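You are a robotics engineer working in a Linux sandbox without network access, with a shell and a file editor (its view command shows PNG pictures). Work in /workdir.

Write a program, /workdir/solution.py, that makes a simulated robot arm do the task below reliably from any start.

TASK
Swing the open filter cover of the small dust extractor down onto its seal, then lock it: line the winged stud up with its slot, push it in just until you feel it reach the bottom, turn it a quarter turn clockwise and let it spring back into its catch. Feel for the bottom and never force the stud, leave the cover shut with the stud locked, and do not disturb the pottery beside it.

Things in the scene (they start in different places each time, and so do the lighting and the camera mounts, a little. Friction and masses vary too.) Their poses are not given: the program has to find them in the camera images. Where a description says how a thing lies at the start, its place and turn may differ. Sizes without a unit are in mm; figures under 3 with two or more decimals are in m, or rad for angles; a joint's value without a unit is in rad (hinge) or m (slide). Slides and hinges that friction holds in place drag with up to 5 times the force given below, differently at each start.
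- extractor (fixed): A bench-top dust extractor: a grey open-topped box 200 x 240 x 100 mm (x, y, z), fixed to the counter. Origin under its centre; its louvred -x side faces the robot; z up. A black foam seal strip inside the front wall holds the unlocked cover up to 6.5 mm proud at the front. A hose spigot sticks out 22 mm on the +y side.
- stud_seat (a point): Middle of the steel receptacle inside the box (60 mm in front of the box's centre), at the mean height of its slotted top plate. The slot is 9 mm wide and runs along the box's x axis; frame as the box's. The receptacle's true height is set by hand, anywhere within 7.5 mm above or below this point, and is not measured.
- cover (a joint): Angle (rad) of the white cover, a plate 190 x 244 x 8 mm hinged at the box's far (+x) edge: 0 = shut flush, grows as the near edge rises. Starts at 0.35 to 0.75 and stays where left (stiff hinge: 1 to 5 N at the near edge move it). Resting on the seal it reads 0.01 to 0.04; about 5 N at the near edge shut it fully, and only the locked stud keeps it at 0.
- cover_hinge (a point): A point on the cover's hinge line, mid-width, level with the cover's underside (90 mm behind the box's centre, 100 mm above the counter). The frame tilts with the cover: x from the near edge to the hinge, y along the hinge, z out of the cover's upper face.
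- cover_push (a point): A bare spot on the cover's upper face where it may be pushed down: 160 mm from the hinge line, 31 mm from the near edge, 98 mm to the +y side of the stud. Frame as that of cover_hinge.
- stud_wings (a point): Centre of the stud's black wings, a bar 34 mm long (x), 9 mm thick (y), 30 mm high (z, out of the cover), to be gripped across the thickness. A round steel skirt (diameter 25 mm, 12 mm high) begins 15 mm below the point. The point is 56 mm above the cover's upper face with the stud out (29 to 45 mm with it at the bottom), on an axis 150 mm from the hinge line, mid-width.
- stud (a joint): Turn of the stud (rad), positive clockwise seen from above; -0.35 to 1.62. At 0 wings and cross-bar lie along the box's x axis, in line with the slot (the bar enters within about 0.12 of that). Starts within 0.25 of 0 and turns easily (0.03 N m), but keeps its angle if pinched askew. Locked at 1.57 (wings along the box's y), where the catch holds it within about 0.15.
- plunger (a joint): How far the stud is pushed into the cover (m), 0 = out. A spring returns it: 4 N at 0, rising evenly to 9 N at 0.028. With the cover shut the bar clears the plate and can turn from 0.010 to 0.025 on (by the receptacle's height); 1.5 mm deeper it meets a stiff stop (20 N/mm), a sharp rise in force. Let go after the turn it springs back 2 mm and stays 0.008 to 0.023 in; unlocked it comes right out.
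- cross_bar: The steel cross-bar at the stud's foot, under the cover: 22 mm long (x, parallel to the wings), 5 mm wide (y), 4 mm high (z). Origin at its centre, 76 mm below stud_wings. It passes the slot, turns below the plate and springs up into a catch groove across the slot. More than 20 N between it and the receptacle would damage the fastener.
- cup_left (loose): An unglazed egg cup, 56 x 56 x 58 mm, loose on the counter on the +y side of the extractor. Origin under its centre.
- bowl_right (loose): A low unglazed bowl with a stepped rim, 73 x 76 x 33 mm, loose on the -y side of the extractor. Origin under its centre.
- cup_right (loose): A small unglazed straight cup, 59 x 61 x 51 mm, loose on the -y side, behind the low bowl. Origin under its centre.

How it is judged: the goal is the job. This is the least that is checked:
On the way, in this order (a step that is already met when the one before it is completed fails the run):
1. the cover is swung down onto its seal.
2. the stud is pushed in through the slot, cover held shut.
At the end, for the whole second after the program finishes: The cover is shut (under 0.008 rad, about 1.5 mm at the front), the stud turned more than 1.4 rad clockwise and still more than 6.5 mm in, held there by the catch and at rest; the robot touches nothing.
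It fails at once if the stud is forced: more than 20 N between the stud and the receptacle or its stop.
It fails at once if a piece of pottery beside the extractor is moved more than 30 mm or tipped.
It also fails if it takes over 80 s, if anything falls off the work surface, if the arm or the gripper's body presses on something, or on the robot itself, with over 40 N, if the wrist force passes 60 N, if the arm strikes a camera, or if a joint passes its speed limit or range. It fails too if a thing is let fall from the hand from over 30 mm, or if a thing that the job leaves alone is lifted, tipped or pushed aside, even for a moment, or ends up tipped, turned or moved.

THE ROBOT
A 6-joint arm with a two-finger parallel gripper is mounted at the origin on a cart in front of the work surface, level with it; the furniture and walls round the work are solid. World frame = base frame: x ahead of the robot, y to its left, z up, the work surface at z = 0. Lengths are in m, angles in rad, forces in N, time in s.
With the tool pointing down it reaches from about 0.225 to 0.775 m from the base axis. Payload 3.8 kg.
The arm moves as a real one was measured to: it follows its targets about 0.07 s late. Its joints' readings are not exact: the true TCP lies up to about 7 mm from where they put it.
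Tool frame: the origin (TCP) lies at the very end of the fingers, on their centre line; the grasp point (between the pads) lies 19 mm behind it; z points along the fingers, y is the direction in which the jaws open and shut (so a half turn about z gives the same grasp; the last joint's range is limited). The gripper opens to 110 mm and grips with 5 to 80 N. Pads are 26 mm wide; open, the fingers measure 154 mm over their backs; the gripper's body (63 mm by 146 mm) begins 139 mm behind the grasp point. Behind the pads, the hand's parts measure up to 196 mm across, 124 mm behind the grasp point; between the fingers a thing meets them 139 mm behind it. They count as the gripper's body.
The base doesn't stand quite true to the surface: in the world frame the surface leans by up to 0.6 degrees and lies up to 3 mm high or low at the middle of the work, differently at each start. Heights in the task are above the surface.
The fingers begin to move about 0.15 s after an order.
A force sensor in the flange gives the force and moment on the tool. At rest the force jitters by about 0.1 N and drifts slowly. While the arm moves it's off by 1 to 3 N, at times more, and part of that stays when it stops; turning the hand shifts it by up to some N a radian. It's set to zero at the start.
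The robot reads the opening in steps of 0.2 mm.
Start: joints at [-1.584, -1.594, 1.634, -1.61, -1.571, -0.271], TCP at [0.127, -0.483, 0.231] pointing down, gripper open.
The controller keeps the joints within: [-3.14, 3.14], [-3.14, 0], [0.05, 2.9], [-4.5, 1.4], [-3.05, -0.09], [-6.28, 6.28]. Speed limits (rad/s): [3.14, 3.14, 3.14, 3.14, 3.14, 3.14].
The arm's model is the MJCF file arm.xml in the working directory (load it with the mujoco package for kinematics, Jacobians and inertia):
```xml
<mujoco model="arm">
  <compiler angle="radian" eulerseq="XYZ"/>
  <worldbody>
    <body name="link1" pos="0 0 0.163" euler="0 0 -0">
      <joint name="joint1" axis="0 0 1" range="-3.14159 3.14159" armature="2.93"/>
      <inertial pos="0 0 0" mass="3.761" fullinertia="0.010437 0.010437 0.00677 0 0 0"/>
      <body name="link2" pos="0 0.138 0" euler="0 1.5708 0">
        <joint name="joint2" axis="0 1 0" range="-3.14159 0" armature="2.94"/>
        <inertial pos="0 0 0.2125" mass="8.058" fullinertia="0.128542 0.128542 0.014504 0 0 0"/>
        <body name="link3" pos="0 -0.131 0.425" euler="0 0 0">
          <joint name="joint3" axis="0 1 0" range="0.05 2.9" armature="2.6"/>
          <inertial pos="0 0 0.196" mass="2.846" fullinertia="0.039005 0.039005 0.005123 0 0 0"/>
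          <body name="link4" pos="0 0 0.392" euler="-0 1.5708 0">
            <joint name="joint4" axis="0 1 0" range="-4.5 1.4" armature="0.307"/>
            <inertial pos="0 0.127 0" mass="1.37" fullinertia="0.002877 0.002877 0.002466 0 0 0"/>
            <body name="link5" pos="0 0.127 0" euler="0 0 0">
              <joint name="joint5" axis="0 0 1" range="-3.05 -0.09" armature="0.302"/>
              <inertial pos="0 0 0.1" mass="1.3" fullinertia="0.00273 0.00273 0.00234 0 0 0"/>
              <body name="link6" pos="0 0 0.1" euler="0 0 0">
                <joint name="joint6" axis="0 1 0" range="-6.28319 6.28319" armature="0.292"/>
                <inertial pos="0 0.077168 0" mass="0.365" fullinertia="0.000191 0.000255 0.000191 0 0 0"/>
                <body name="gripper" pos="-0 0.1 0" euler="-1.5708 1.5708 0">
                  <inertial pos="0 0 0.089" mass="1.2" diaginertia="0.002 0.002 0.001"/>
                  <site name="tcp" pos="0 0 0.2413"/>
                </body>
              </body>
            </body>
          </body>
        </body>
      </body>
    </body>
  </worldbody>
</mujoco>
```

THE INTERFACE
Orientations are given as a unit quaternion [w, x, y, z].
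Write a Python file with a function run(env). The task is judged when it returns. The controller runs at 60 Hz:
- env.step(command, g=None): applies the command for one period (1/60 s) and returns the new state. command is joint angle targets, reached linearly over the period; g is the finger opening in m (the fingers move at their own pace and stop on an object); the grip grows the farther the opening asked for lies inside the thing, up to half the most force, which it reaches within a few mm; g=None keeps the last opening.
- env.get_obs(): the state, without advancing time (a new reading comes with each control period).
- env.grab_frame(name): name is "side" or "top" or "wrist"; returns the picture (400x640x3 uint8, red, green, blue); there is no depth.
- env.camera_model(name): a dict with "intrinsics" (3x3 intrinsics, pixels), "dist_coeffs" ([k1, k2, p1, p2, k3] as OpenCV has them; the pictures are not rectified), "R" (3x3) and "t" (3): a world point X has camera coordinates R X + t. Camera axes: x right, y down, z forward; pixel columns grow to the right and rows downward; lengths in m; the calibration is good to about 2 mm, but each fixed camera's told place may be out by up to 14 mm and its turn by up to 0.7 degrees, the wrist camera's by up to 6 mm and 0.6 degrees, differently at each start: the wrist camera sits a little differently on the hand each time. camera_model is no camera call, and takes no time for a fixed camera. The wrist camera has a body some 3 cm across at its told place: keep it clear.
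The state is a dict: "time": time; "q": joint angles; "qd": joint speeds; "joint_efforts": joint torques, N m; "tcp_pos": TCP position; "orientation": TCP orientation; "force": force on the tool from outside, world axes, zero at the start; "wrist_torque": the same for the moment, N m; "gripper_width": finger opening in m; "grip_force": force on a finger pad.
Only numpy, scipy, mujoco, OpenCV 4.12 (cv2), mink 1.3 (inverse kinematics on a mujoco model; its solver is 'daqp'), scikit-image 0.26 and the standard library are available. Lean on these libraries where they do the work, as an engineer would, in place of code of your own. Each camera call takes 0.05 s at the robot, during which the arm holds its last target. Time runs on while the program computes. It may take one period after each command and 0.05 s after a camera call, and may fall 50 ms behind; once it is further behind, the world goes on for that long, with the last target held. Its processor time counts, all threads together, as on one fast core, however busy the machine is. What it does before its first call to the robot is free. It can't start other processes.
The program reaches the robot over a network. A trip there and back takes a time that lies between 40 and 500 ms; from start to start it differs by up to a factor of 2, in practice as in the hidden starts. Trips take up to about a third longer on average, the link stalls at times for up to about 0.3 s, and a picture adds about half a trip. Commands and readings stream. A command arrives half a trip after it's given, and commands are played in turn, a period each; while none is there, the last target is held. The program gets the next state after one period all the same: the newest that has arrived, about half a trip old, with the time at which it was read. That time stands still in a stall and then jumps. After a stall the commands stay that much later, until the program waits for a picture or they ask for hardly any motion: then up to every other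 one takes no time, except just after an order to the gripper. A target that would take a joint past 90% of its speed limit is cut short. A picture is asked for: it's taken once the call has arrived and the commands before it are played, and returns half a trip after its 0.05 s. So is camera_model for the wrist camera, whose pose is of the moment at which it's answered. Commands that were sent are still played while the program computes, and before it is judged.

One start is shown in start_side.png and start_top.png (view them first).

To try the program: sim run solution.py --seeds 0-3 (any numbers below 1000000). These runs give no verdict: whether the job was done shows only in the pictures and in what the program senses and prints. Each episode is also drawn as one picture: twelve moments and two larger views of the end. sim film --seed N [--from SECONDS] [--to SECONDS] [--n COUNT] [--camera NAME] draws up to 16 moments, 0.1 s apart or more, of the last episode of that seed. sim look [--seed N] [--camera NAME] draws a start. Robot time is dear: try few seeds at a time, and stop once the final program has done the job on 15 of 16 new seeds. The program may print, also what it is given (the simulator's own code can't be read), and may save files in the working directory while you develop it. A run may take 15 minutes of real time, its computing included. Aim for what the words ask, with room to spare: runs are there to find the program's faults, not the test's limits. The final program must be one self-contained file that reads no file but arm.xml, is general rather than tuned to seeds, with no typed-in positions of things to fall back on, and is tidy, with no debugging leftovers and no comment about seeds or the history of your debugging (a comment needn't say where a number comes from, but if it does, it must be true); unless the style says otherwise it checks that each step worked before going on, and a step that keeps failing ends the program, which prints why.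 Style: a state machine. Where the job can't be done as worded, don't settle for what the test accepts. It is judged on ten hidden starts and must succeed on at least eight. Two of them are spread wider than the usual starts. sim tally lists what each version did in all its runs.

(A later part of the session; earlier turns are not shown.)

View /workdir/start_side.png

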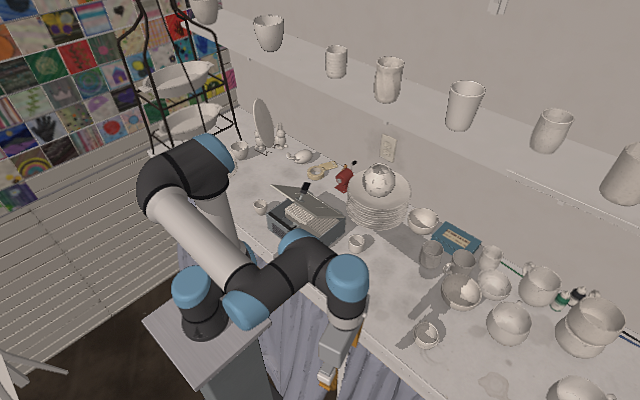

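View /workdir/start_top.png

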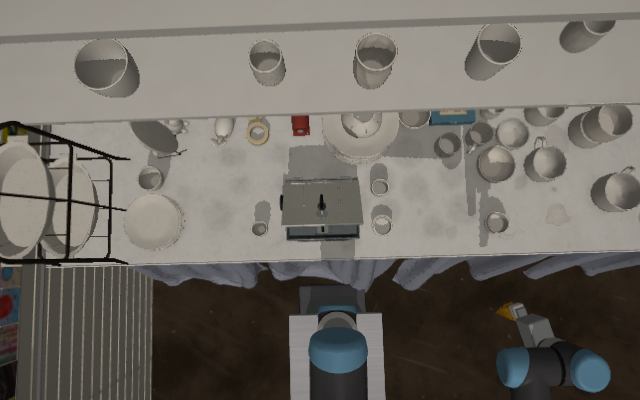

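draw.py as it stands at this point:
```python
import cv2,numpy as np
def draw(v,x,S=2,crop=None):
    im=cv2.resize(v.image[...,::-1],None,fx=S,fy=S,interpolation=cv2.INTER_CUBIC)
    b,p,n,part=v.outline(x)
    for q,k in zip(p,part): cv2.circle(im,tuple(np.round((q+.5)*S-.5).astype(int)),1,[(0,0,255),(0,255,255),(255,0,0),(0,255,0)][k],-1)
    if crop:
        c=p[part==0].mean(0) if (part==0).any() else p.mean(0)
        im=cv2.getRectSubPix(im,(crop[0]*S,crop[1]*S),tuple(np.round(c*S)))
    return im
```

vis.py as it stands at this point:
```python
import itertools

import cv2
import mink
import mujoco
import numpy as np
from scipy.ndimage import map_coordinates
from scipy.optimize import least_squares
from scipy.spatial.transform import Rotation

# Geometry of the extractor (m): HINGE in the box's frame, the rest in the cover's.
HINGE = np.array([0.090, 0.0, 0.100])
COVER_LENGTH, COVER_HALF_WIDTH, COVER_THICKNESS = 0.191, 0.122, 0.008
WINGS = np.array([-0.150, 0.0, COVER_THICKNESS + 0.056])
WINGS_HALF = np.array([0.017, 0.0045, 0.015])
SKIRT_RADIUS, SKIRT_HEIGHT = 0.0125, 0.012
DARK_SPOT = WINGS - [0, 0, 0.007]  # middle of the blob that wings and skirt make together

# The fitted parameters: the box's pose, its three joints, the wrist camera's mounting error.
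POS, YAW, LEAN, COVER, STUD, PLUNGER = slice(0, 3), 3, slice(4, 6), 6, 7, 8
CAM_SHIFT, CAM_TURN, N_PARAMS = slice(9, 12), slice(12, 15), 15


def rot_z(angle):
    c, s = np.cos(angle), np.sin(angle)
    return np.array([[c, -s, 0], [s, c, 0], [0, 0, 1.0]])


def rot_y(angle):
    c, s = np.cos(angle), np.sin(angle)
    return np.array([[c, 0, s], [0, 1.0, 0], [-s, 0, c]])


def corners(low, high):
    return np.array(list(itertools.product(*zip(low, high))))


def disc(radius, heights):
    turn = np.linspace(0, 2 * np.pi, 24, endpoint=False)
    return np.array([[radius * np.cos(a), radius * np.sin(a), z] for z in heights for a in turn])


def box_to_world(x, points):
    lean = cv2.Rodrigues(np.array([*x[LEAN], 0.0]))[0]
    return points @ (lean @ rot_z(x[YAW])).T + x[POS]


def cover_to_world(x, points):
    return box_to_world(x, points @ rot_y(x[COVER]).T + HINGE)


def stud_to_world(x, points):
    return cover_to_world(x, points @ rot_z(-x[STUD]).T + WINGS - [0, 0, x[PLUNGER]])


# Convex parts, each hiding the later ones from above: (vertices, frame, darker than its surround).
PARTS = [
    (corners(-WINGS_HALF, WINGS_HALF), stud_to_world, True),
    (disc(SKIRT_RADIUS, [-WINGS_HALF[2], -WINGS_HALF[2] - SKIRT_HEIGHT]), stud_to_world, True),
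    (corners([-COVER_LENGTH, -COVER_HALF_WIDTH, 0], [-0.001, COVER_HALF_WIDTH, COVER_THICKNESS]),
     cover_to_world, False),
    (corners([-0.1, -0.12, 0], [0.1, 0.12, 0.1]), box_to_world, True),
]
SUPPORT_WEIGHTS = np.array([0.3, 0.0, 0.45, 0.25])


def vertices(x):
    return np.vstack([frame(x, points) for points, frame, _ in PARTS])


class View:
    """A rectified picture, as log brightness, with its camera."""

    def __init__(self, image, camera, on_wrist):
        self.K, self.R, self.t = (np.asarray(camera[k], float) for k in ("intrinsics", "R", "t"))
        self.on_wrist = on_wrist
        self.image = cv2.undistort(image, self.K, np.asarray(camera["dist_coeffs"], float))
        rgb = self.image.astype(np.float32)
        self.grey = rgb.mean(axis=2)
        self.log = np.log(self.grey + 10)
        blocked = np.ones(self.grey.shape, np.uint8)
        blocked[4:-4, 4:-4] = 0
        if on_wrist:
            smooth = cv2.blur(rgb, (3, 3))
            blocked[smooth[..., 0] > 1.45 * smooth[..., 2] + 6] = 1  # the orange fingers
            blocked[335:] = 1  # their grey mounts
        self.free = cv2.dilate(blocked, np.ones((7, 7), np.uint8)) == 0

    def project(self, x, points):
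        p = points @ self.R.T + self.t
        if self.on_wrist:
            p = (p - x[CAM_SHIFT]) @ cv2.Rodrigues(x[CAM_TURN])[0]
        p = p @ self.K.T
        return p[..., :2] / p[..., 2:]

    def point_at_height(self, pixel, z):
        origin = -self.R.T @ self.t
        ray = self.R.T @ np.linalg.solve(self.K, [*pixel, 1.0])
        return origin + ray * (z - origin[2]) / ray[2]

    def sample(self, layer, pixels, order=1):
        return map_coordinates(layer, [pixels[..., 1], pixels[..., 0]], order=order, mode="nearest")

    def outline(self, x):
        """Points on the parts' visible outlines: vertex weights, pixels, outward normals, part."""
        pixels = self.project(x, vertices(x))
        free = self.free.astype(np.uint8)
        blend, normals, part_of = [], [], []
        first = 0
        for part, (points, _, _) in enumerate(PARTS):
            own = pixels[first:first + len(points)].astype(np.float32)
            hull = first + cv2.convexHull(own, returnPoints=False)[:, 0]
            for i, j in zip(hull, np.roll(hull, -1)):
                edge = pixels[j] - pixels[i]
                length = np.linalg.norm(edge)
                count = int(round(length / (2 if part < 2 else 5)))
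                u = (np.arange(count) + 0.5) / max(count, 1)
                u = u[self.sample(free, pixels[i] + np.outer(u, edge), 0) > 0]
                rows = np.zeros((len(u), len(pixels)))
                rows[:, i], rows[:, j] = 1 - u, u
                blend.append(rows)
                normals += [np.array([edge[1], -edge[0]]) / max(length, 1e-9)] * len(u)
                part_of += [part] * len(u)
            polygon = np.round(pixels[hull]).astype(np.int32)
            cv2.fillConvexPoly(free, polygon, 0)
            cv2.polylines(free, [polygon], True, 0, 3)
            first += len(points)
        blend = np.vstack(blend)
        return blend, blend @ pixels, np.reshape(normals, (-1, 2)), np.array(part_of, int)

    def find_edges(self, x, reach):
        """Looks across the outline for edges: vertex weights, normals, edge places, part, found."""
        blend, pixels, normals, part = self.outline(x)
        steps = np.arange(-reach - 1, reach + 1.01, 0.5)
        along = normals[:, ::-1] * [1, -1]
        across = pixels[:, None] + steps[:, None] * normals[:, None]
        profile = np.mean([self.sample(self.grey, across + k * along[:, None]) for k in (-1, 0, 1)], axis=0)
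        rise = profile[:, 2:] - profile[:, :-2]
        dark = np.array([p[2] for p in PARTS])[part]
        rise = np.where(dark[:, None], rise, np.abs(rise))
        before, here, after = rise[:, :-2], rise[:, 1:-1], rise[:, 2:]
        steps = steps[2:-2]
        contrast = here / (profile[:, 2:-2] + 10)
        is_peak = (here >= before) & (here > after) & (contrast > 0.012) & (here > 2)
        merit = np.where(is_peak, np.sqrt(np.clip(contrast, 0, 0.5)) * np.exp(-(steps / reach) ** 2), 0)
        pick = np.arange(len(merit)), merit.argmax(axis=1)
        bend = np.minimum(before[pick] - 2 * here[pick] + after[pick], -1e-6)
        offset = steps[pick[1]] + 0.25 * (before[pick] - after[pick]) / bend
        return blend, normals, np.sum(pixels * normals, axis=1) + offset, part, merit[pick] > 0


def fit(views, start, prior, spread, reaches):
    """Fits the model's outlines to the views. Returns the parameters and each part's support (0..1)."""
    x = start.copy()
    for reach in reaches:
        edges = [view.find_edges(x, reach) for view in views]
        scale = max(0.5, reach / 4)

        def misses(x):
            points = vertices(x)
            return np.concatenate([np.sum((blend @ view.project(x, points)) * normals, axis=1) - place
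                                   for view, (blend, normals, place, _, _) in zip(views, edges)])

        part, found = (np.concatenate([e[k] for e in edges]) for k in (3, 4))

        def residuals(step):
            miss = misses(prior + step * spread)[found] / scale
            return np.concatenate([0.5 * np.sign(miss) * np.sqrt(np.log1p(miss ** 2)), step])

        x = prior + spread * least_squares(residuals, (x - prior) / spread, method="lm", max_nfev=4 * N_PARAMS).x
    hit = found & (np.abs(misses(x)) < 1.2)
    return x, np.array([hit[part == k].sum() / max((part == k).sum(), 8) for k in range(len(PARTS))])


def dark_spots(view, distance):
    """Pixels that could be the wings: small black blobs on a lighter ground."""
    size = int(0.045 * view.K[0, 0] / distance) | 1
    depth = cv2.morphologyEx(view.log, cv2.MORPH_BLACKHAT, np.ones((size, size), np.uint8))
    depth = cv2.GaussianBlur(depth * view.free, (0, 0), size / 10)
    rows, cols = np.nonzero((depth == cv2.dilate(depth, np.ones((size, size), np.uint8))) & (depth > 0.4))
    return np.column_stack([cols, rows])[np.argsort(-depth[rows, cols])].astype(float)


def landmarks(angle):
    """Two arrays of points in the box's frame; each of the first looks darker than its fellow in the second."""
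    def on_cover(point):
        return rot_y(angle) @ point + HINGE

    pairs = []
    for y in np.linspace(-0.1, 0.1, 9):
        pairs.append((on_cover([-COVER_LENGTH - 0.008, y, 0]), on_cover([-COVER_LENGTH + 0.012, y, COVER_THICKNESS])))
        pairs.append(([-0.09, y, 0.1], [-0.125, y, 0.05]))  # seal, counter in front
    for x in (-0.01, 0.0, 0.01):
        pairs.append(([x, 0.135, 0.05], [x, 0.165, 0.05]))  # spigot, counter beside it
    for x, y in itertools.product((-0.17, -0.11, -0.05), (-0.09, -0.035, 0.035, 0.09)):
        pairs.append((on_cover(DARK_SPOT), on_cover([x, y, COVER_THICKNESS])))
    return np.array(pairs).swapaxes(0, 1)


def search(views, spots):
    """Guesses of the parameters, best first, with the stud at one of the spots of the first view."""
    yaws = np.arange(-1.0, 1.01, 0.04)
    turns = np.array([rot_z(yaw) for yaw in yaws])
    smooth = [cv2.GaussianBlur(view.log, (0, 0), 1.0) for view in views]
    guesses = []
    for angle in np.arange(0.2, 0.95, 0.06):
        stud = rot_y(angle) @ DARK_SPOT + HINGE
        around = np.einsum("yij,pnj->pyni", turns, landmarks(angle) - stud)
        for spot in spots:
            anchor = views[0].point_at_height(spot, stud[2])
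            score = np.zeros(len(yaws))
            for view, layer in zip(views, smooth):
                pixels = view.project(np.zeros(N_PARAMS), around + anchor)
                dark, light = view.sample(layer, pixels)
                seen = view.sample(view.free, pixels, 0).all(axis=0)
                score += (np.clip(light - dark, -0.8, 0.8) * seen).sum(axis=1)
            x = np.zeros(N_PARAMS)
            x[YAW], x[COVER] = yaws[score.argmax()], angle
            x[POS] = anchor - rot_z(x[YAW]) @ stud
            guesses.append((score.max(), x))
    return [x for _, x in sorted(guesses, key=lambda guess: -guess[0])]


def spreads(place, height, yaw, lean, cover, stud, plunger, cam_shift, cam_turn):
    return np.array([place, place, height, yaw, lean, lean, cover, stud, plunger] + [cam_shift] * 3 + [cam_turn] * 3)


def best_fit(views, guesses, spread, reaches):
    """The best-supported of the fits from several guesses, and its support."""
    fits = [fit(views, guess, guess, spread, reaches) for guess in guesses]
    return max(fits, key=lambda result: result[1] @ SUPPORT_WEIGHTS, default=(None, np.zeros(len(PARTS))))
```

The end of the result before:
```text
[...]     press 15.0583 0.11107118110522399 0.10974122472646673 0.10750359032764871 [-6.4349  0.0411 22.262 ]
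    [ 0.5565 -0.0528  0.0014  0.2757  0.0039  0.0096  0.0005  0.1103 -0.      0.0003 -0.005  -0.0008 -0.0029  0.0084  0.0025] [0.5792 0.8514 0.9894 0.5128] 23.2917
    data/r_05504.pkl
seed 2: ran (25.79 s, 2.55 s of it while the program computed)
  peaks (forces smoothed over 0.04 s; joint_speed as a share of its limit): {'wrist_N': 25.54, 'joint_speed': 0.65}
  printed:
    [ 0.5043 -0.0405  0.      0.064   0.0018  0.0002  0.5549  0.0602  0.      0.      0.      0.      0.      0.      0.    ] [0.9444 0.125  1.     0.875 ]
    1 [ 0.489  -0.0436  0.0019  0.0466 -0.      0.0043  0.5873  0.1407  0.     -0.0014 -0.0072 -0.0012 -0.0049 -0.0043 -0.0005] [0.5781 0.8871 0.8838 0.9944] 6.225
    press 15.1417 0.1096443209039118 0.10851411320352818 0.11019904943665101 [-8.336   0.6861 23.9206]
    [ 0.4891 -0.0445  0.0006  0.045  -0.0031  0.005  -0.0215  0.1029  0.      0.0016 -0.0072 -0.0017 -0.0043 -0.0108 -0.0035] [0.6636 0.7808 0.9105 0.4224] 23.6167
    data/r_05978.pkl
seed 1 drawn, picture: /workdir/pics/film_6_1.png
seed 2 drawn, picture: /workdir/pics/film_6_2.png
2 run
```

```bash
cd /workdir; cat > t3.py <<'E'
from vis import *
from draw import *
import pickle,glob,time,sys
np.set_printoptions(precision=2,suppress=True,linewidth=180)
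m=mujoco.MjModel.from_xml_path('arm.xml');d=mujoco.MjData(m)
def fk(q): d.qpos[:]=q;mujoco.mj_kinematics(m,d);return d.site_xpos[0].copy()
out=[];o2=[]
for f in sorted(glob.glob('data/r_*')):
    D=pickle.load(open(f,'rb'))
    V=[View(fr[1],c,True) for fr,c in zip(D['frames'],D['cams'])][3:]
    out.append(np.hstack([draw(u,D['notes']['shut'],1) for u in V]))
    def cr(u):
        c=u.project(D['notes']['shut'],cover_to_world(D['notes']['shut'],DARK_SPOT))
        return cv2.resize(((cv2.getRectSubPix(u.image[...,::-1].copy(),(80,80),tuple(np.round(c)))/255)**.5*255).astype('uint8'),None,fx=8,fy=8,interpolation=cv2.INTER_CUBIC)
    o2.append(np.hstack([cr(u) for u in V]))
    for i,(q,g,o) in enumerate(D['log']):
        if 9<o['time']<17 and i%6==0: print(i,round(o['time'],2),round(fk(q)[2]*1e3,2),o['tcp_pos']*1e3,o['force'])
cv2.imwrite('z.png',np.vstack(out));cv2.imwrite('z1.png',np.vstack(o2))
E
python t3.py
```

View /workdir/z.png

View /workdir/z1.png

View /workdir/pics/film_6_1.png

```text
342 9.03 250.89 [533.16  39.45 300.01] [-7.9   0.4   1.99]
348 9.12 235.74 [532.89  39.48 270.85] [-8.19  1.52  0.47]
354 9.22 234.24 [532.35  39.58 246.62] [-7.54  1.34 -1.6 ]
360 9.32 234.24 [532.13  39.62 234.54] [-8.16  1.47 -1.13]
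366 9.43 234.24 [532.52  39.54 234.06] [-8.09  1.46  0.33]
372 9.52 234.24 [532.64  39.53 234.24] [-7.88  1.31  0.53]
378 9.62 234.24 [532.64  39.52 234.23] [-7.83  1.42  0.46]
384 9.72 234.21 [532.64  39.54 234.24] [-7.7   1.19  0.42]
390 9.82 233.99 [532.64  39.52 234.24] [-7.83  1.34  0.4 ]
396 9.93 233.36 [532.53  39.45 234.15] [-7.93  1.32  0.51]
402 10.03 232.18 [532.12  39.34 233.83] [-7.77  1.22  0.37]
408 10.12 230.32 [531.11  39.08 233.03] [-7.46  1.32  0.86]
414 10.22 227.69 [529.38  38.6  231.67] [-7.19  1.1   0.45]
420 10.32 224.22 [526.88  37.9  229.6 ] [-7.12  0.93  0.78]
426 10.43 219.87 [523.54  36.93 226.68] [-7.38  1.36  0.82]
432 10.53 214.61 [519.5   35.84 222.99] [-7.61  1.07  0.38]
438 10.62 208.48 [515.08  34.57 218.52] [-2.28  2.2   4.06]
444 10.72 201.55 [510.32  33.13 213.34] [-3.95  1.91  3.77]
450 10.82 193.92 [504.96  31.58 206.99] [-4.11  2.68  4.12]
456 10.92 185.76 [500.03  30.18 200.48] [-3.37  1.94  3.95]
462 11.03 177.28 [494.37  28.55 192.06] [-3.87  1.25  3.96]
468 11.12 168.71 [489.43  27.17 183.79] [-3.58  1.22  3.63]
474 11.22 160.31 [484.99  25.91 175.26] [-4.17  1.11  4.08]
480 11.32 152.31 [481.14  24.83 166.73] [-3.99  1.6   4.14]
486 11.43 144.95 [477.9   23.94 158.43] [-4.11  0.83  3.65]
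492 11.53 138.42 [475.26  23.26 150.59] [-4.42  0.37  3.91]
498 11.62 132.89 [473.23  22.72 143.44] [-4.93  0.51  4.07]
504 11.72 128.44 [471.71  22.31 137.19] [-5.03  0.36  4.43]
510 11.82 125.1 [470.63  22.04 131.98] [-5.02  0.79  4.51]
516 11.93 122.83 [469.88  21.87 127.85] [-4.92  0.69  4.72]
522 12.03 121.51 [469.48  21.72 124.9 ] [-4.66  0.44  4.49]
528 12.12 120.94 [469.15  21.66 122.99] [-5.11  0.78  4.48]
534 12.22 120.82 [469.04  21.63 121.86] [-4.83  0.84  4.67]
540 12.32 120.41 [468.99  21.61 121.4 ] [-5.18  0.77  4.75]
546 12.42 119.91 [469.01  21.61 121.27] [-5.33  0.49  5.15]
552 12.52 119.41 [468.99  21.61 120.84] [-5.67  0.9   5.32]
558 12.62 118.91 [468.93  21.6  120.24] [-5.66  0.88  5.16]
564 12.72 118.41 [468.95  21.56 119.76] [-6.    0.66  5.13]
570 12.82 117.91 [468.89  21.57 119.24] [-6.25  0.88  5.19]
576 12.93 117.41 [468.9   21.57 118.73] [-6.06  0.47  5.19]
582 13.03 116.91 [468.87  21.57 118.22] [-6.54  0.51  5.24]
588 13.12 116.41 [468.83  21.54 117.69] [-6.28  0.6   5.37]
594 13.22 115.91 [468.85  21.55 117.25] [-6.76  0.27  5.59]
600 13.32 115.41 [468.85  21.55 116.75] [-6.78  0.5   6.02]
606 13.43 114.91 [468.83  21.53 116.28] [-7.04  0.26  6.49]
612 13.53 114.41 [468.83  21.53 115.79] [-7.36  0.46  7.03]
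618 13.62 113.91 [468.86  21.51 115.3 ] [-7.41  0.39  7.71]
624 13.72 113.41 [468.84  21.51 114.83] [-8.06  0.49  7.97]
630 13.82 112.91 [468.82  21.53 114.31] [-8.16  0.51  8.17]
636 13.93 112.41 [468.84  21.5  113.87] [-8.68  0.66  8.77]
642 14.03 111.91 [468.85  21.46 113.41] [-8.73  0.2   9.32]
648 14.12 111.41 [468.83  21.5  112.91] [-9.07  0.58 10.06]
654 14.22 110.91 [468.81  21.49 112.43] [-9.45  0.49 10.67]
660 14.32 110.41 [468.84  21.45 111.97] [-9.89  0.53 11.28]
666 14.43 109.91 [468.87  21.45 111.59] [-11.01   0.56  14.83]
672 14.53 109.74 [468.96  21.44 111.31] [-13.04   1.06  19.08]
678 14.62 109.74 [469.    21.44 111.03] [-14.16   1.29  22.74]
684 14.72 109.74 [469.03  21.42 111.05] [-14.42   1.2   22.88]
690 14.82 109.74 [469.03  21.42 111.09] [-14.32   1.03  22.84]
696 14.93 109.74 [469.02  21.43 111.06] [-14.27   1.09  22.78]
702 15.03 109.74 [469.    21.44 111.04] [-14.22   1.14  22.61]
708 15.12 109.74 [469.03  21.42 111.07] [-14.5    1.43  22.66]
714 15.22 109.74 [469.    21.44 111.04] [-14.25   1.33  22.75]
720 15.32 109.75 [469.02  21.41 111.07] [-14.17   1.26  22.73]
726 15.43 109.91 [469.03  21.42 111.07] [-14.08   1.19  22.69]
732 15.53 110.36 [469.03  21.4  111.1 ] [-14.12   1.28  21.98]
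738 15.62 111.17 [468.97  21.44 111.24] [-13.06   0.93  18.96]
744 15.72 112.34 [468.87  21.45 111.52] [-11.42   0.72  13.85]
750 15.82 113.84 [468.73  21.49 112.1 ] [-8.4   0.44  5.11]
756 15.92 115.56 [468.5   21.67 112.87] [-8.01  1.63 -0.32]
762 16.02 117.4 [468.35  21.74 114.32] [-8.29  1.21  0.04]
768 16.12 119.22 [468.36  21.73 116.11] [-8.13  0.93 -0.28]
774 16.23 120.91 [468.37  21.75 117.94] [-8.31  1.26 -0.05]
780 16.32 122.36 [468.4   21.74 119.64] [-7.69  1.59 -0.08]
786 16.43 123.48 [468.39  21.74 121.37] [-7.7   0.79 -0.25]
792 16.52 124.22 [468.41  21.75 122.75] [-8.01  1.17 -0.55]
798 16.62 124.62 [468.38  21.74 123.73] [-7.93  1.3  -0.1 ]
804 16.73 124.74 [468.38  21.74 124.39] [-8.2   1.36 -0.06]
810 16.82 125.41 [468.41  21.73 124.69] [-8.17  1.01 -0.17]
816 16.93 137.57 [468.37  21.74 124.74] [-8.07  1.22 -0.37]
354 9.09 216.61 [465.19  53.44 228.61] [-3.38 -1.47 -2.72]
360 9.19 216.61 [465.01  53.46 216.99] [-2.94 -0.94 -1.84]
366 9.29 216.61 [465.46  53.41 216.45] [-3.09 -1.15  0.01]
372 9.39 216.61 [465.59  53.38 216.59] [-2.98 -1.    0.28]
378 9.49 216.61 [465.58  53.36 216.61] [-3.31 -1.02  0.15]
384 9.59 216.58 [465.6   53.39 216.59] [-3.38 -1.04  0.19]
390 9.68 216.23 [465.6   53.35 216.64] [-3.16 -0.91  0.32]
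396 9.79 215.17 [465.58  53.37 216.6 ] [-3.21 -1.04  0.44]
402 9.89 213.15 [465.23  53.31 216.21] [-3.16 -0.94 -0.01]
408 9.99 209.99 [464.3   53.28 215.2 ] [-3.   -0.89  0.47]
414 10.09 205.62 [462.47  53.19 213.18] [-2.44 -1.13  0.46]
420 10.19 200.04 [459.77  53.07 210.09] [-3.   -1.28  0.28]
426 10.29 193.32 [456.21  52.92 205.76] [-2.57 -1.28  0.02]
432 10.39 185.63 [452.01  52.73 200.23] [-1.85 -0.59  2.43]
438 10.49 177.22 [447.85  52.46 193.98] [-1.09 -1.02  4.7 ]
444 10.59 168.42 [443.12  52.21 186.38] [-0.75 -1.07  4.97]
450 10.69 159.6 [438.52  51.97 178.  ] [-0.16 -0.42  5.16]
456 10.78 151.15 [434.68  51.81 169.95] [-1.2  -1.44  4.9 ]
462 10.89 143.45 [430.78  51.56 160.39] [-1.23 -1.72  5.39]
468 10.98 136.83 [428.06  51.46 152.59] [-0.87 -1.43  4.65]
474 11.09 131.52 [425.64  51.33 144.22] [-1.37 -1.39  4.85]
480 11.19 127.63 [424.03  51.27 137.53] [-1.22 -1.7   4.94]
486 11.29 125.14 [422.93  51.23 132.17] [-1.24 -1.15  4.87]
492 11.39 123.9 [422.24  51.21 128.19] [-1.49 -1.87  4.39]
498 11.49 123.53 [421.92  51.16 125.72] [-1.13 -1.72  4.17]
504 11.58 123.26 [421.74  51.16 124.47] [-0.61 -1.64  3.88]
510 11.68 122.76 [421.68  51.15 123.99] [-1.   -1.69  4.21]
516 11.79 122.26 [421.68  51.16 123.74] [-1.03 -1.33  4.83]
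522 11.89 121.76 [421.68  51.16 123.23] [-1.25 -1.6   4.54]
528 11.99 121.26 [421.64  51.16 122.69] [-1.54 -1.53  5.03]
534 12.09 120.76 [421.59  51.17 122.18] [-1.55 -1.58  4.8 ]
540 12.19 120.26 [421.6   51.14 121.71] [-1.87 -1.34  4.81]
546 12.29 119.76 [421.57  51.16 121.15] [-1.94 -1.53  4.5 ]
552 12.39 119.26 [421.55  51.15 120.65] [-2.18 -1.59  4.93]
558 12.49 118.76 [421.5   51.18 120.14] [-2.23 -1.93  4.75]
564 12.59 118.26 [421.49  51.17 119.64] [-2.68 -1.83  4.7 ]
570 12.69 117.76 [421.5   51.15 119.14] [-2.82 -1.85  5.1 ]
576 12.79 117.26 [421.45  51.15 118.63] [-3.05 -1.65  4.94]
582 12.89 116.76 [421.44  51.17 118.09] [-3.38 -1.24  5.2 ]
588 12.99 116.26 [421.42  51.17 117.61] [-3.19 -1.82  5.18]
594 13.09 115.76 [421.43  51.16 117.11] [-3.42 -1.5   5.  ]
600 13.19 115.26 [421.41  51.18 116.61] [-3.55 -1.96  4.81]
606 13.29 114.76 [421.38  51.16 116.07] [-3.69 -1.43  5.54]
612 13.39 114.26 [421.37  51.17 115.59] [-3.89 -1.59  5.99]
618 13.48 113.76 [421.38  51.16 115.15] [-4.49 -1.83  6.5 ]
624 13.58 113.26 [421.39  51.15 114.69] [-4.85 -1.86  6.82]
630 13.69 112.76 [421.42  51.15 114.2 ] [-4.77 -1.57  7.41]
636 13.78 112.26 [421.4   51.15 113.74] [-4.8  -1.51  7.65]
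642 13.89 111.76 [421.38  51.17 113.2 ] [-5.28 -1.58  8.31]
648 13.99 111.26 [421.39  51.16 112.72] [-5.48 -1.28  8.83]
654 14.09 110.76 [421.38  51.15 112.27] [-5.71 -1.55  9.36]
660 14.19 110.26 [421.41  51.15 111.78] [-6.09 -1.22 10.11]
666 14.29 109.76 [421.39  51.15 111.29] [-6.34 -1.32 10.15]
672 14.39 109.26 [421.37  51.13 110.79] [-6.55 -1.35 11.08]
678 14.48 108.76 [421.41  51.16 110.37] [-7.37 -1.09 13.06]
684 14.59 108.51 [421.47  51.13 110.01] [-9.08 -0.57 18.16]
690 14.69 108.51 [421.56  51.13 109.73] [-10.64  -0.38  22.68]
696 14.78 108.51 [421.59  51.12 109.62] [-11.62  -0.39  24.23]
702 14.89 108.51 [421.58  51.12 109.62] [-11.73  -0.15  24.09]
708 14.99 108.51 [421.58  51.14 109.63] [-11.61  -0.44  24.16]
714 15.08 108.51 [421.6   51.12 109.62] [-11.75  -0.41  24.1 ]
720 15.19 108.51 [421.58  51.09 109.63] [-11.61  -0.49  24.05]
726 15.29 108.51 [421.61  51.1  109.64] [-11.68  -0.51  24.33]
732 15.38 108.52 [421.56  51.15 109.62] [-11.61  -0.18  24.  ]
738 15.49 108.64 [421.6   51.12 109.64] [-11.57  -0.38  24.36]
744 15.59 109.03 [421.59  51.12 109.65] [-11.59  -0.36  24.11]
750 15.68 109.78 [421.59  51.13 109.72] [-10.85  -0.45  22.63]
756 15.78 110.9 [421.49  51.15 109.93] [-9.74 -0.56 18.45]
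762 15.89 112.34 [421.39  51.17 110.43] [-6.66 -0.99 10.28]
768 15.98 114.03 [421.3   51.18 111.1 ] [-3.53 -1.48  2.25]
774 16.08 115.86 [421.15  51.3  112.23] [-3.35 -0.53  0.17]
780 16.19 117.7 [421.13  51.29 113.97] [-2.83 -0.62 -0.09]
786 16.29 119.42 [421.14  51.31 115.79] [-2.8  -0.88 -0.38]
792 16.38 120.91 [421.17  51.3  117.51] [-3.23 -0.97 -0.16]
798 16.49 122.09 [421.17  51.3  119.38] [-2.88 -1.08 -0.47]
804 16.59 122.9 [421.19  51.3  120.87] [-2.92 -0.85 -0.14]
810 16.69 123.35 [421.18  51.3  122.07] [-3.13 -1.07 -0.44]
816 16.78 123.5 [421.17  51.3  122.83] [-3.35 -1.26 -0.49]
822 16.89 123.72 [421.15  51.3  123.32] [-3.31 -1.31 -0.42]
828 16.99 133.22 [421.18  51.31 123.52] [-3.18 -1.13 -0.29]
```

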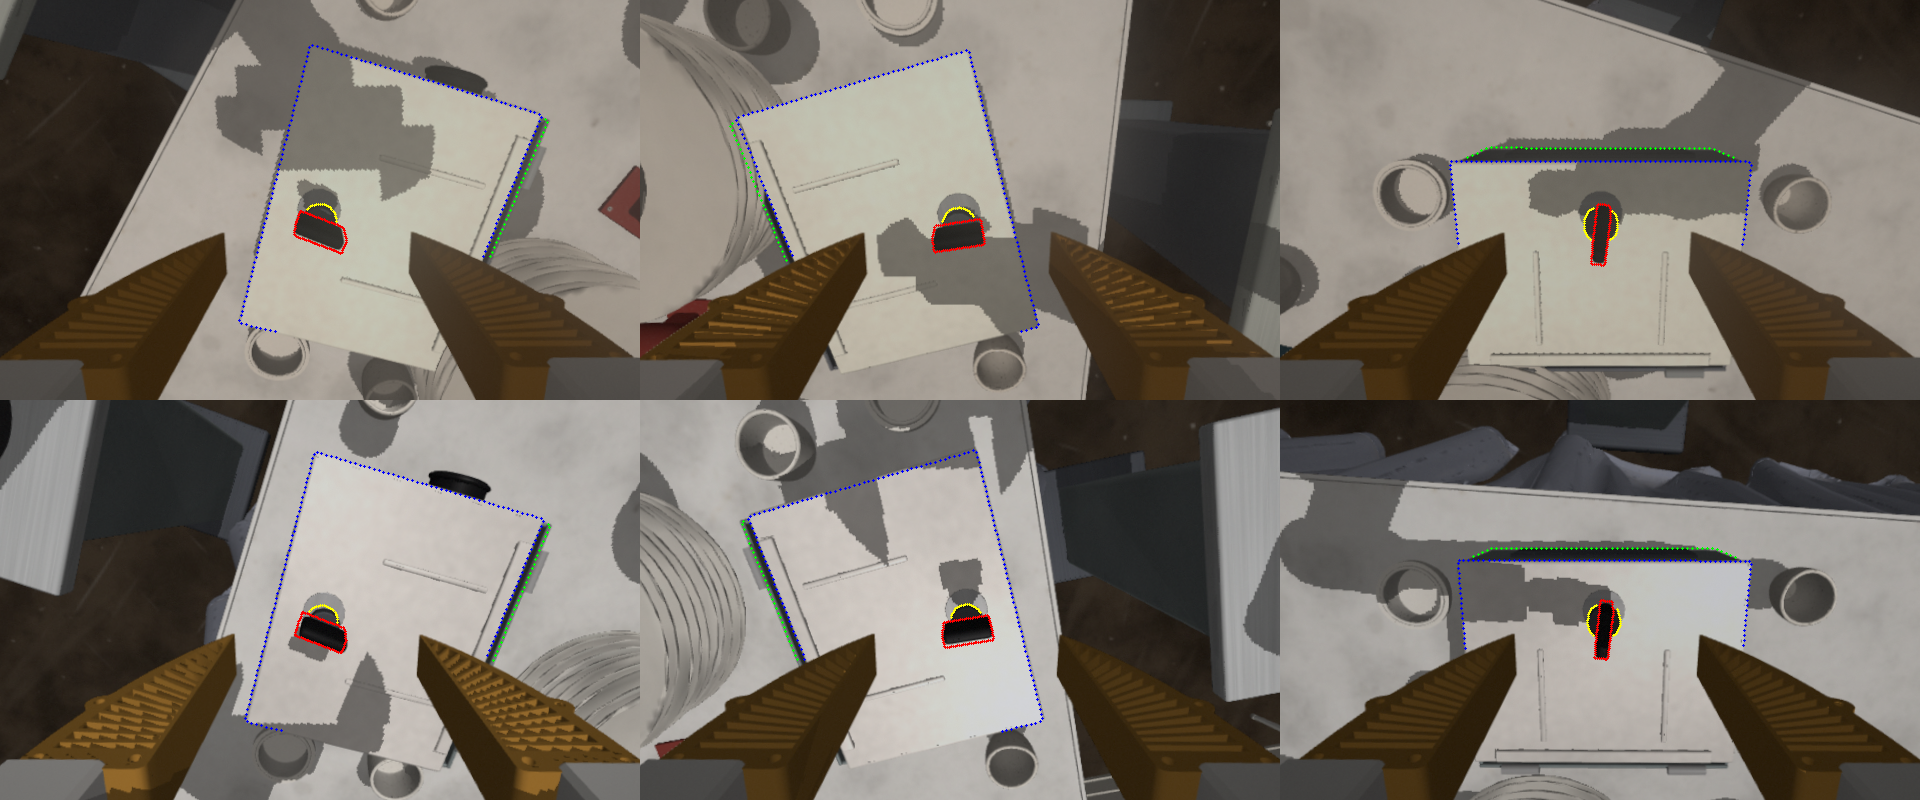

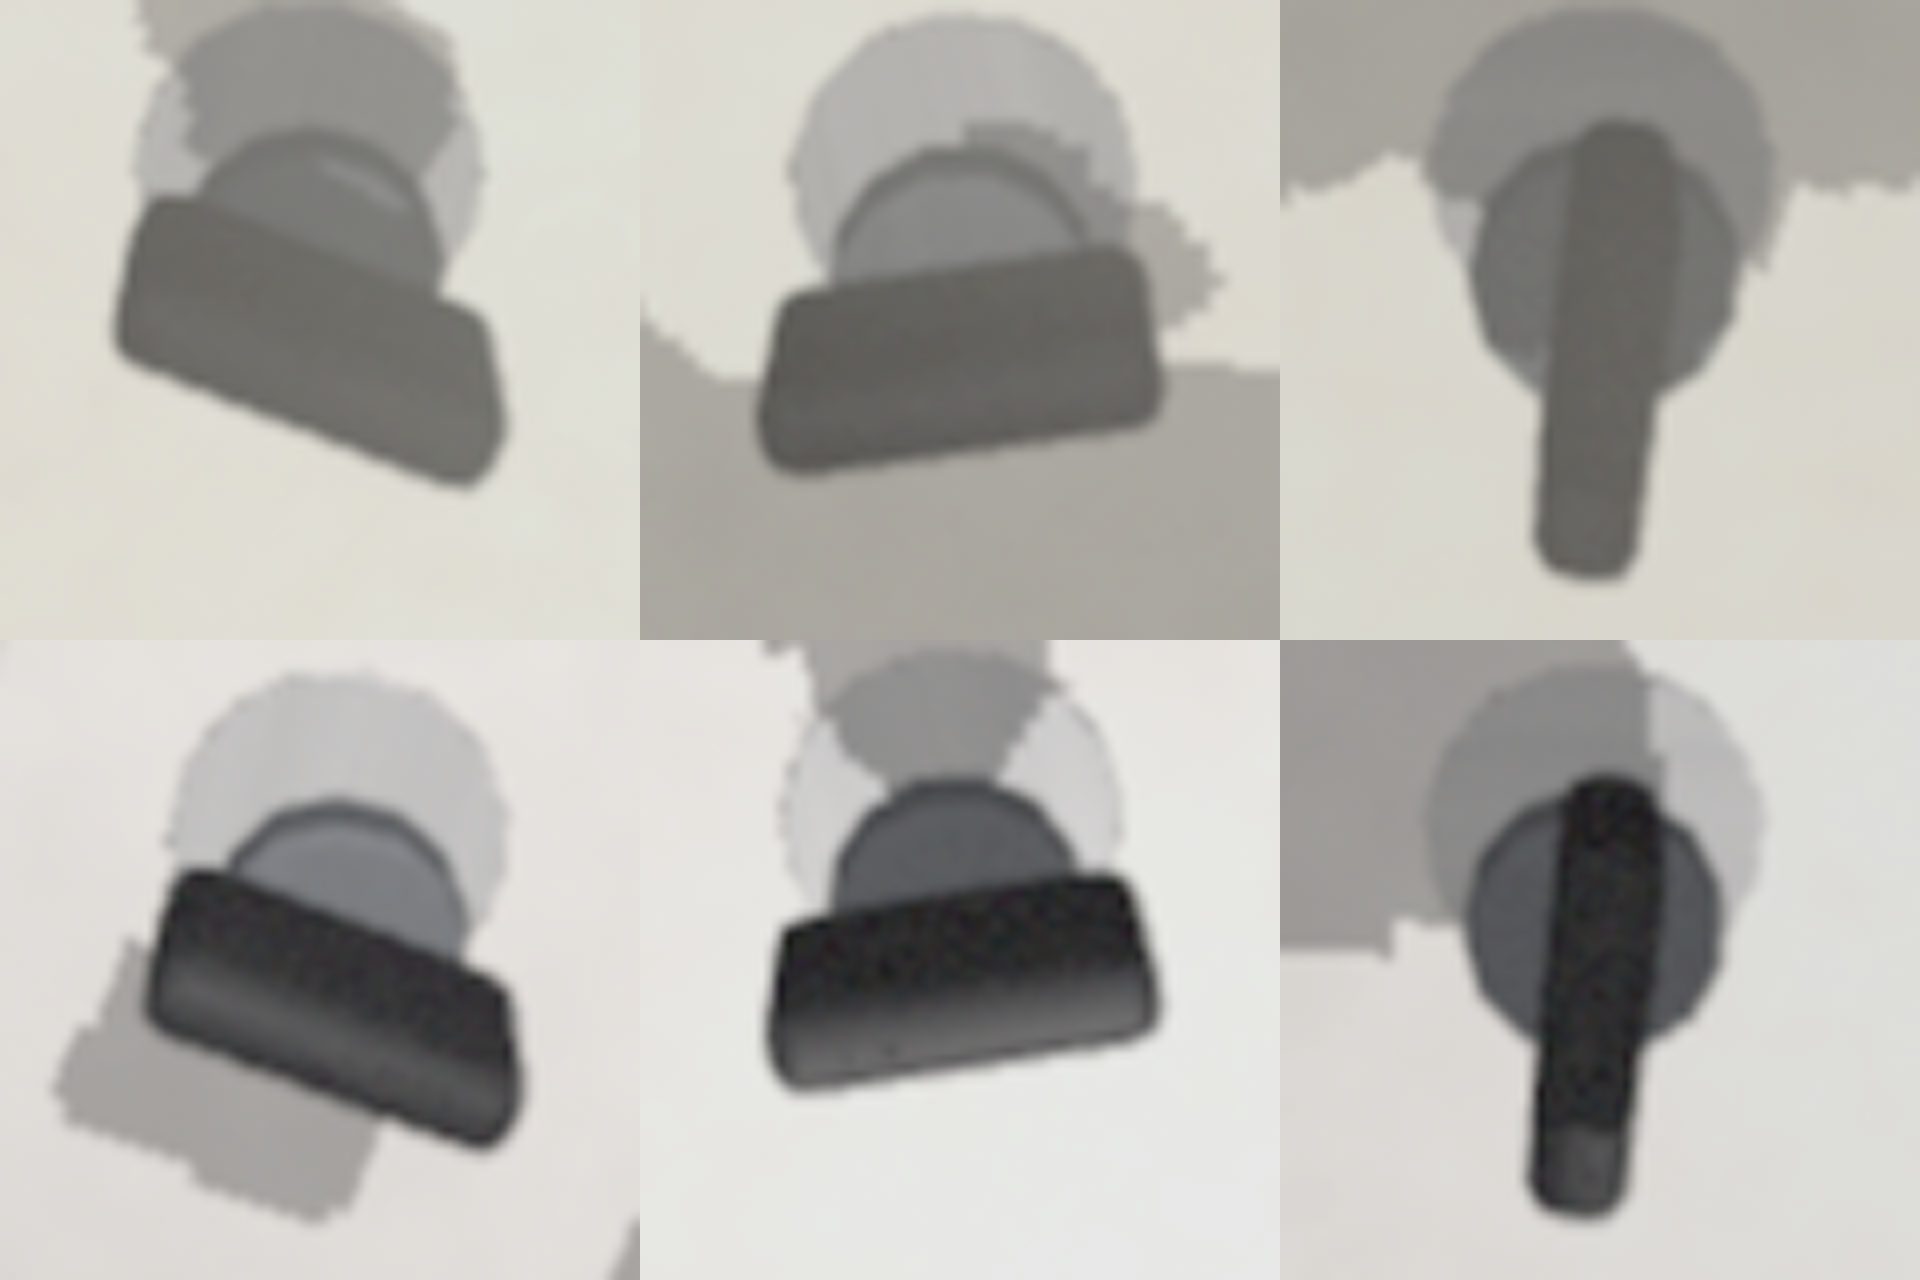

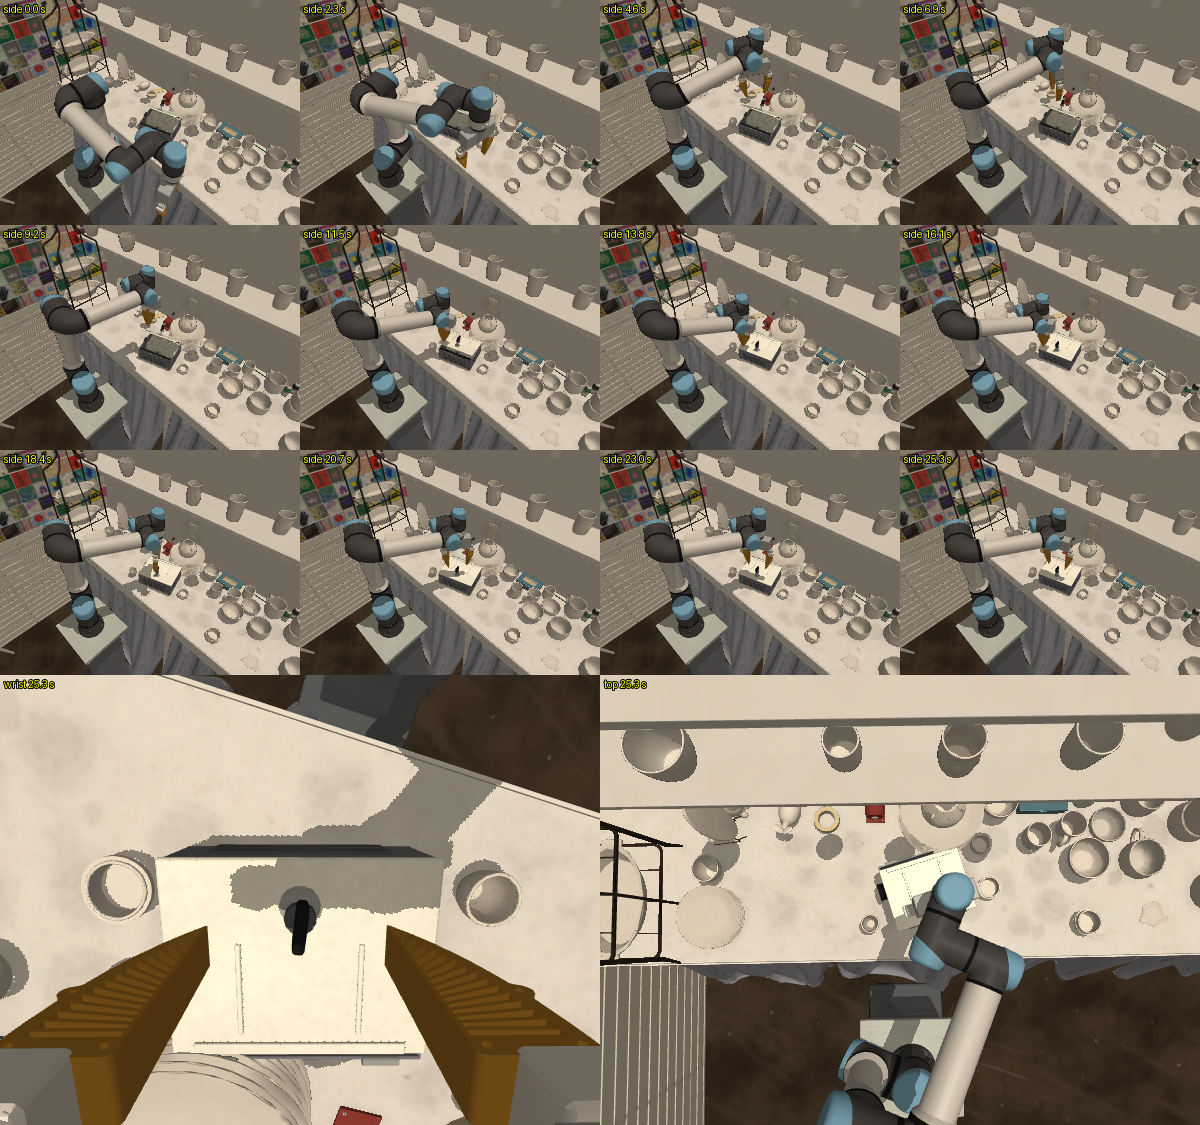

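```bash
cd /workdir; python - <<'E'
s=open('vis.py').read()
s=s.replace('''def box_to_world''','''def wings_shape():
    """The wings' bar, with its rounded top and ends."""
    length, radius, height = WINGS_HALF
    section = [(side * radius, -height) for side in (-1, 1)]
    section += [(radius * np.cos(a), height - radius + radius * np.sin(a)) for a in np.linspace(0, np.pi, 5)]
    return np.array([[end * (length - inset), y * shrink, z] for end in (-1, 1)
                     for inset, shrink in ((0.0, 0.5), (0.002, 1.0)) for y, z in section])


def box_to_world''',1)
s=s.replace("(corners(-WINGS_HALF, WINGS_HALF), stud","(wings_shape(), stud")
s=s.replace("def fit(views, start, prior, spread, reaches):","def fit(views, start, prior, spread, reaches, parts=range(len(PARTS))):")
s=s.replace("miss = misses(prior + step * spread)[found] / scale","miss = misses(prior + step * spread)[used] / scale")
s=s.replace("for k in (3, 4))\n","for k in (3, 4))\n        used = found & np.isin(part, parts)\n")
open('vis.py','w').write(s)
E
cat > t4.py <<'E'
from vis import *
from draw import *
import pickle,glob,time,sys
np.set_printoptions(precision=4,suppress=True,linewidth=180)
out=[]
for f in sorted(glob.glob('data/r_*')):
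    D=pickle.load(open(f,'rb'))
    V=[View(fr[1],c,True) for fr,c in zip(D['frames'],D['cams'])][3:6]
    x=D['notes']['open'].copy();x[COVER]=.02
    y,sup=fit(V,x,x,spreads(.005,.005,.03,.008,.02,.15,1e-4,.003,.006),(10,6,4,2,2));print(y,sup,cover_to_world(y,WINGS))
    y,sup=fit(V,x,x,spreads(.005,.005,.03,.008,.02,.15,1e-4,.003,.006),(10,6,4,2,2),(0,1,2));print(y,sup,cover_to_world(y,WINGS))
    z,sup=fit(V,y,y,spreads(.003,.003,1e-5,1e-5,1e-5,.1,1e-5,.002,1e-5),(3,2,2),(0,1));print(z,sup,cover_to_world(z,WINGS))
    for u in V: print(fit([u],z,z,spreads(.003,1e-5,1e-5,1e-5,1e-5,.1,1e-5,1e-6,1e-6),(2,2),(0,1))[0][[0,1,7]])
    out.append(np.hstack([draw(u,z,8,(80,80)) for u in V]))
cv2.imwrite('z.png',np.vstack(out))
E
python t4.py
```

View /workdir/z.png

```text
[ 0.5572 -0.0535  0.0015  0.2752 -0.0028  0.0004  0.0083  0.1187 -0.      0.0021 -0.0072 -0.0013 -0.0094  0.0032  0.0003] [0.9608 0.961  0.9868 0.4874] [ 0.5001 -0.0692  0.1669]
[ 0.5576 -0.0533  0.0015  0.2753 -0.0017 -0.0032  0.0103  0.1186 -0.      0.002  -0.0068 -0.0012 -0.0084  0.0036  0.0005] [0.9706 0.96   0.9763 0.5641] [ 0.5    -0.0692  0.1669]
[ 0.5575 -0.0533  0.      0.2753 -0.0017 -0.0032  0.0103  0.1189 -0.      0.0021 -0.0075 -0.0021 -0.0084  0.0036  0.0005] [0.9853 0.9733 0.6913 0.8348] [ 0.4998 -0.0692  0.1654]
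[ 0.5575 -0.0533  0.1087]
[ 0.5575 -0.0533  0.1218]
[ 0.5573 -0.0533  0.1216]
[ 0.4887 -0.0445  0.0006  0.0483  0.0044  0.0053 -0.0002  0.1116  0.0001 -0.0015 -0.0061 -0.0014 -0.0009 -0.0043 -0.0005] [0.9602 0.8919 0.9156 0.3879] [ 0.4296 -0.0481  0.1649]
[ 0.4897 -0.0446  0.0003  0.0483  0.0036  0.0009 -0.0052  0.1115  0.     -0.0014 -0.0091 -0.0022 -0.0106 -0.0045 -0.0006] [0.98   0.9595 0.9474 0.4261] [ 0.4296 -0.0481  0.1636]
[ 0.4896 -0.0446 -0.0019  0.0483  0.0036  0.0009 -0.0052  0.1109  0.     -0.0014 -0.01   -0.0035 -0.0106 -0.0045 -0.0006] [0.9848 0.973  0.5782 0.9652] [ 0.4295 -0.0481  0.1614]
[ 0.4896 -0.0446  0.0983]
[ 0.4897 -0.0446  0.1124]
[ 0.4894 -0.0446  0.1151]
```

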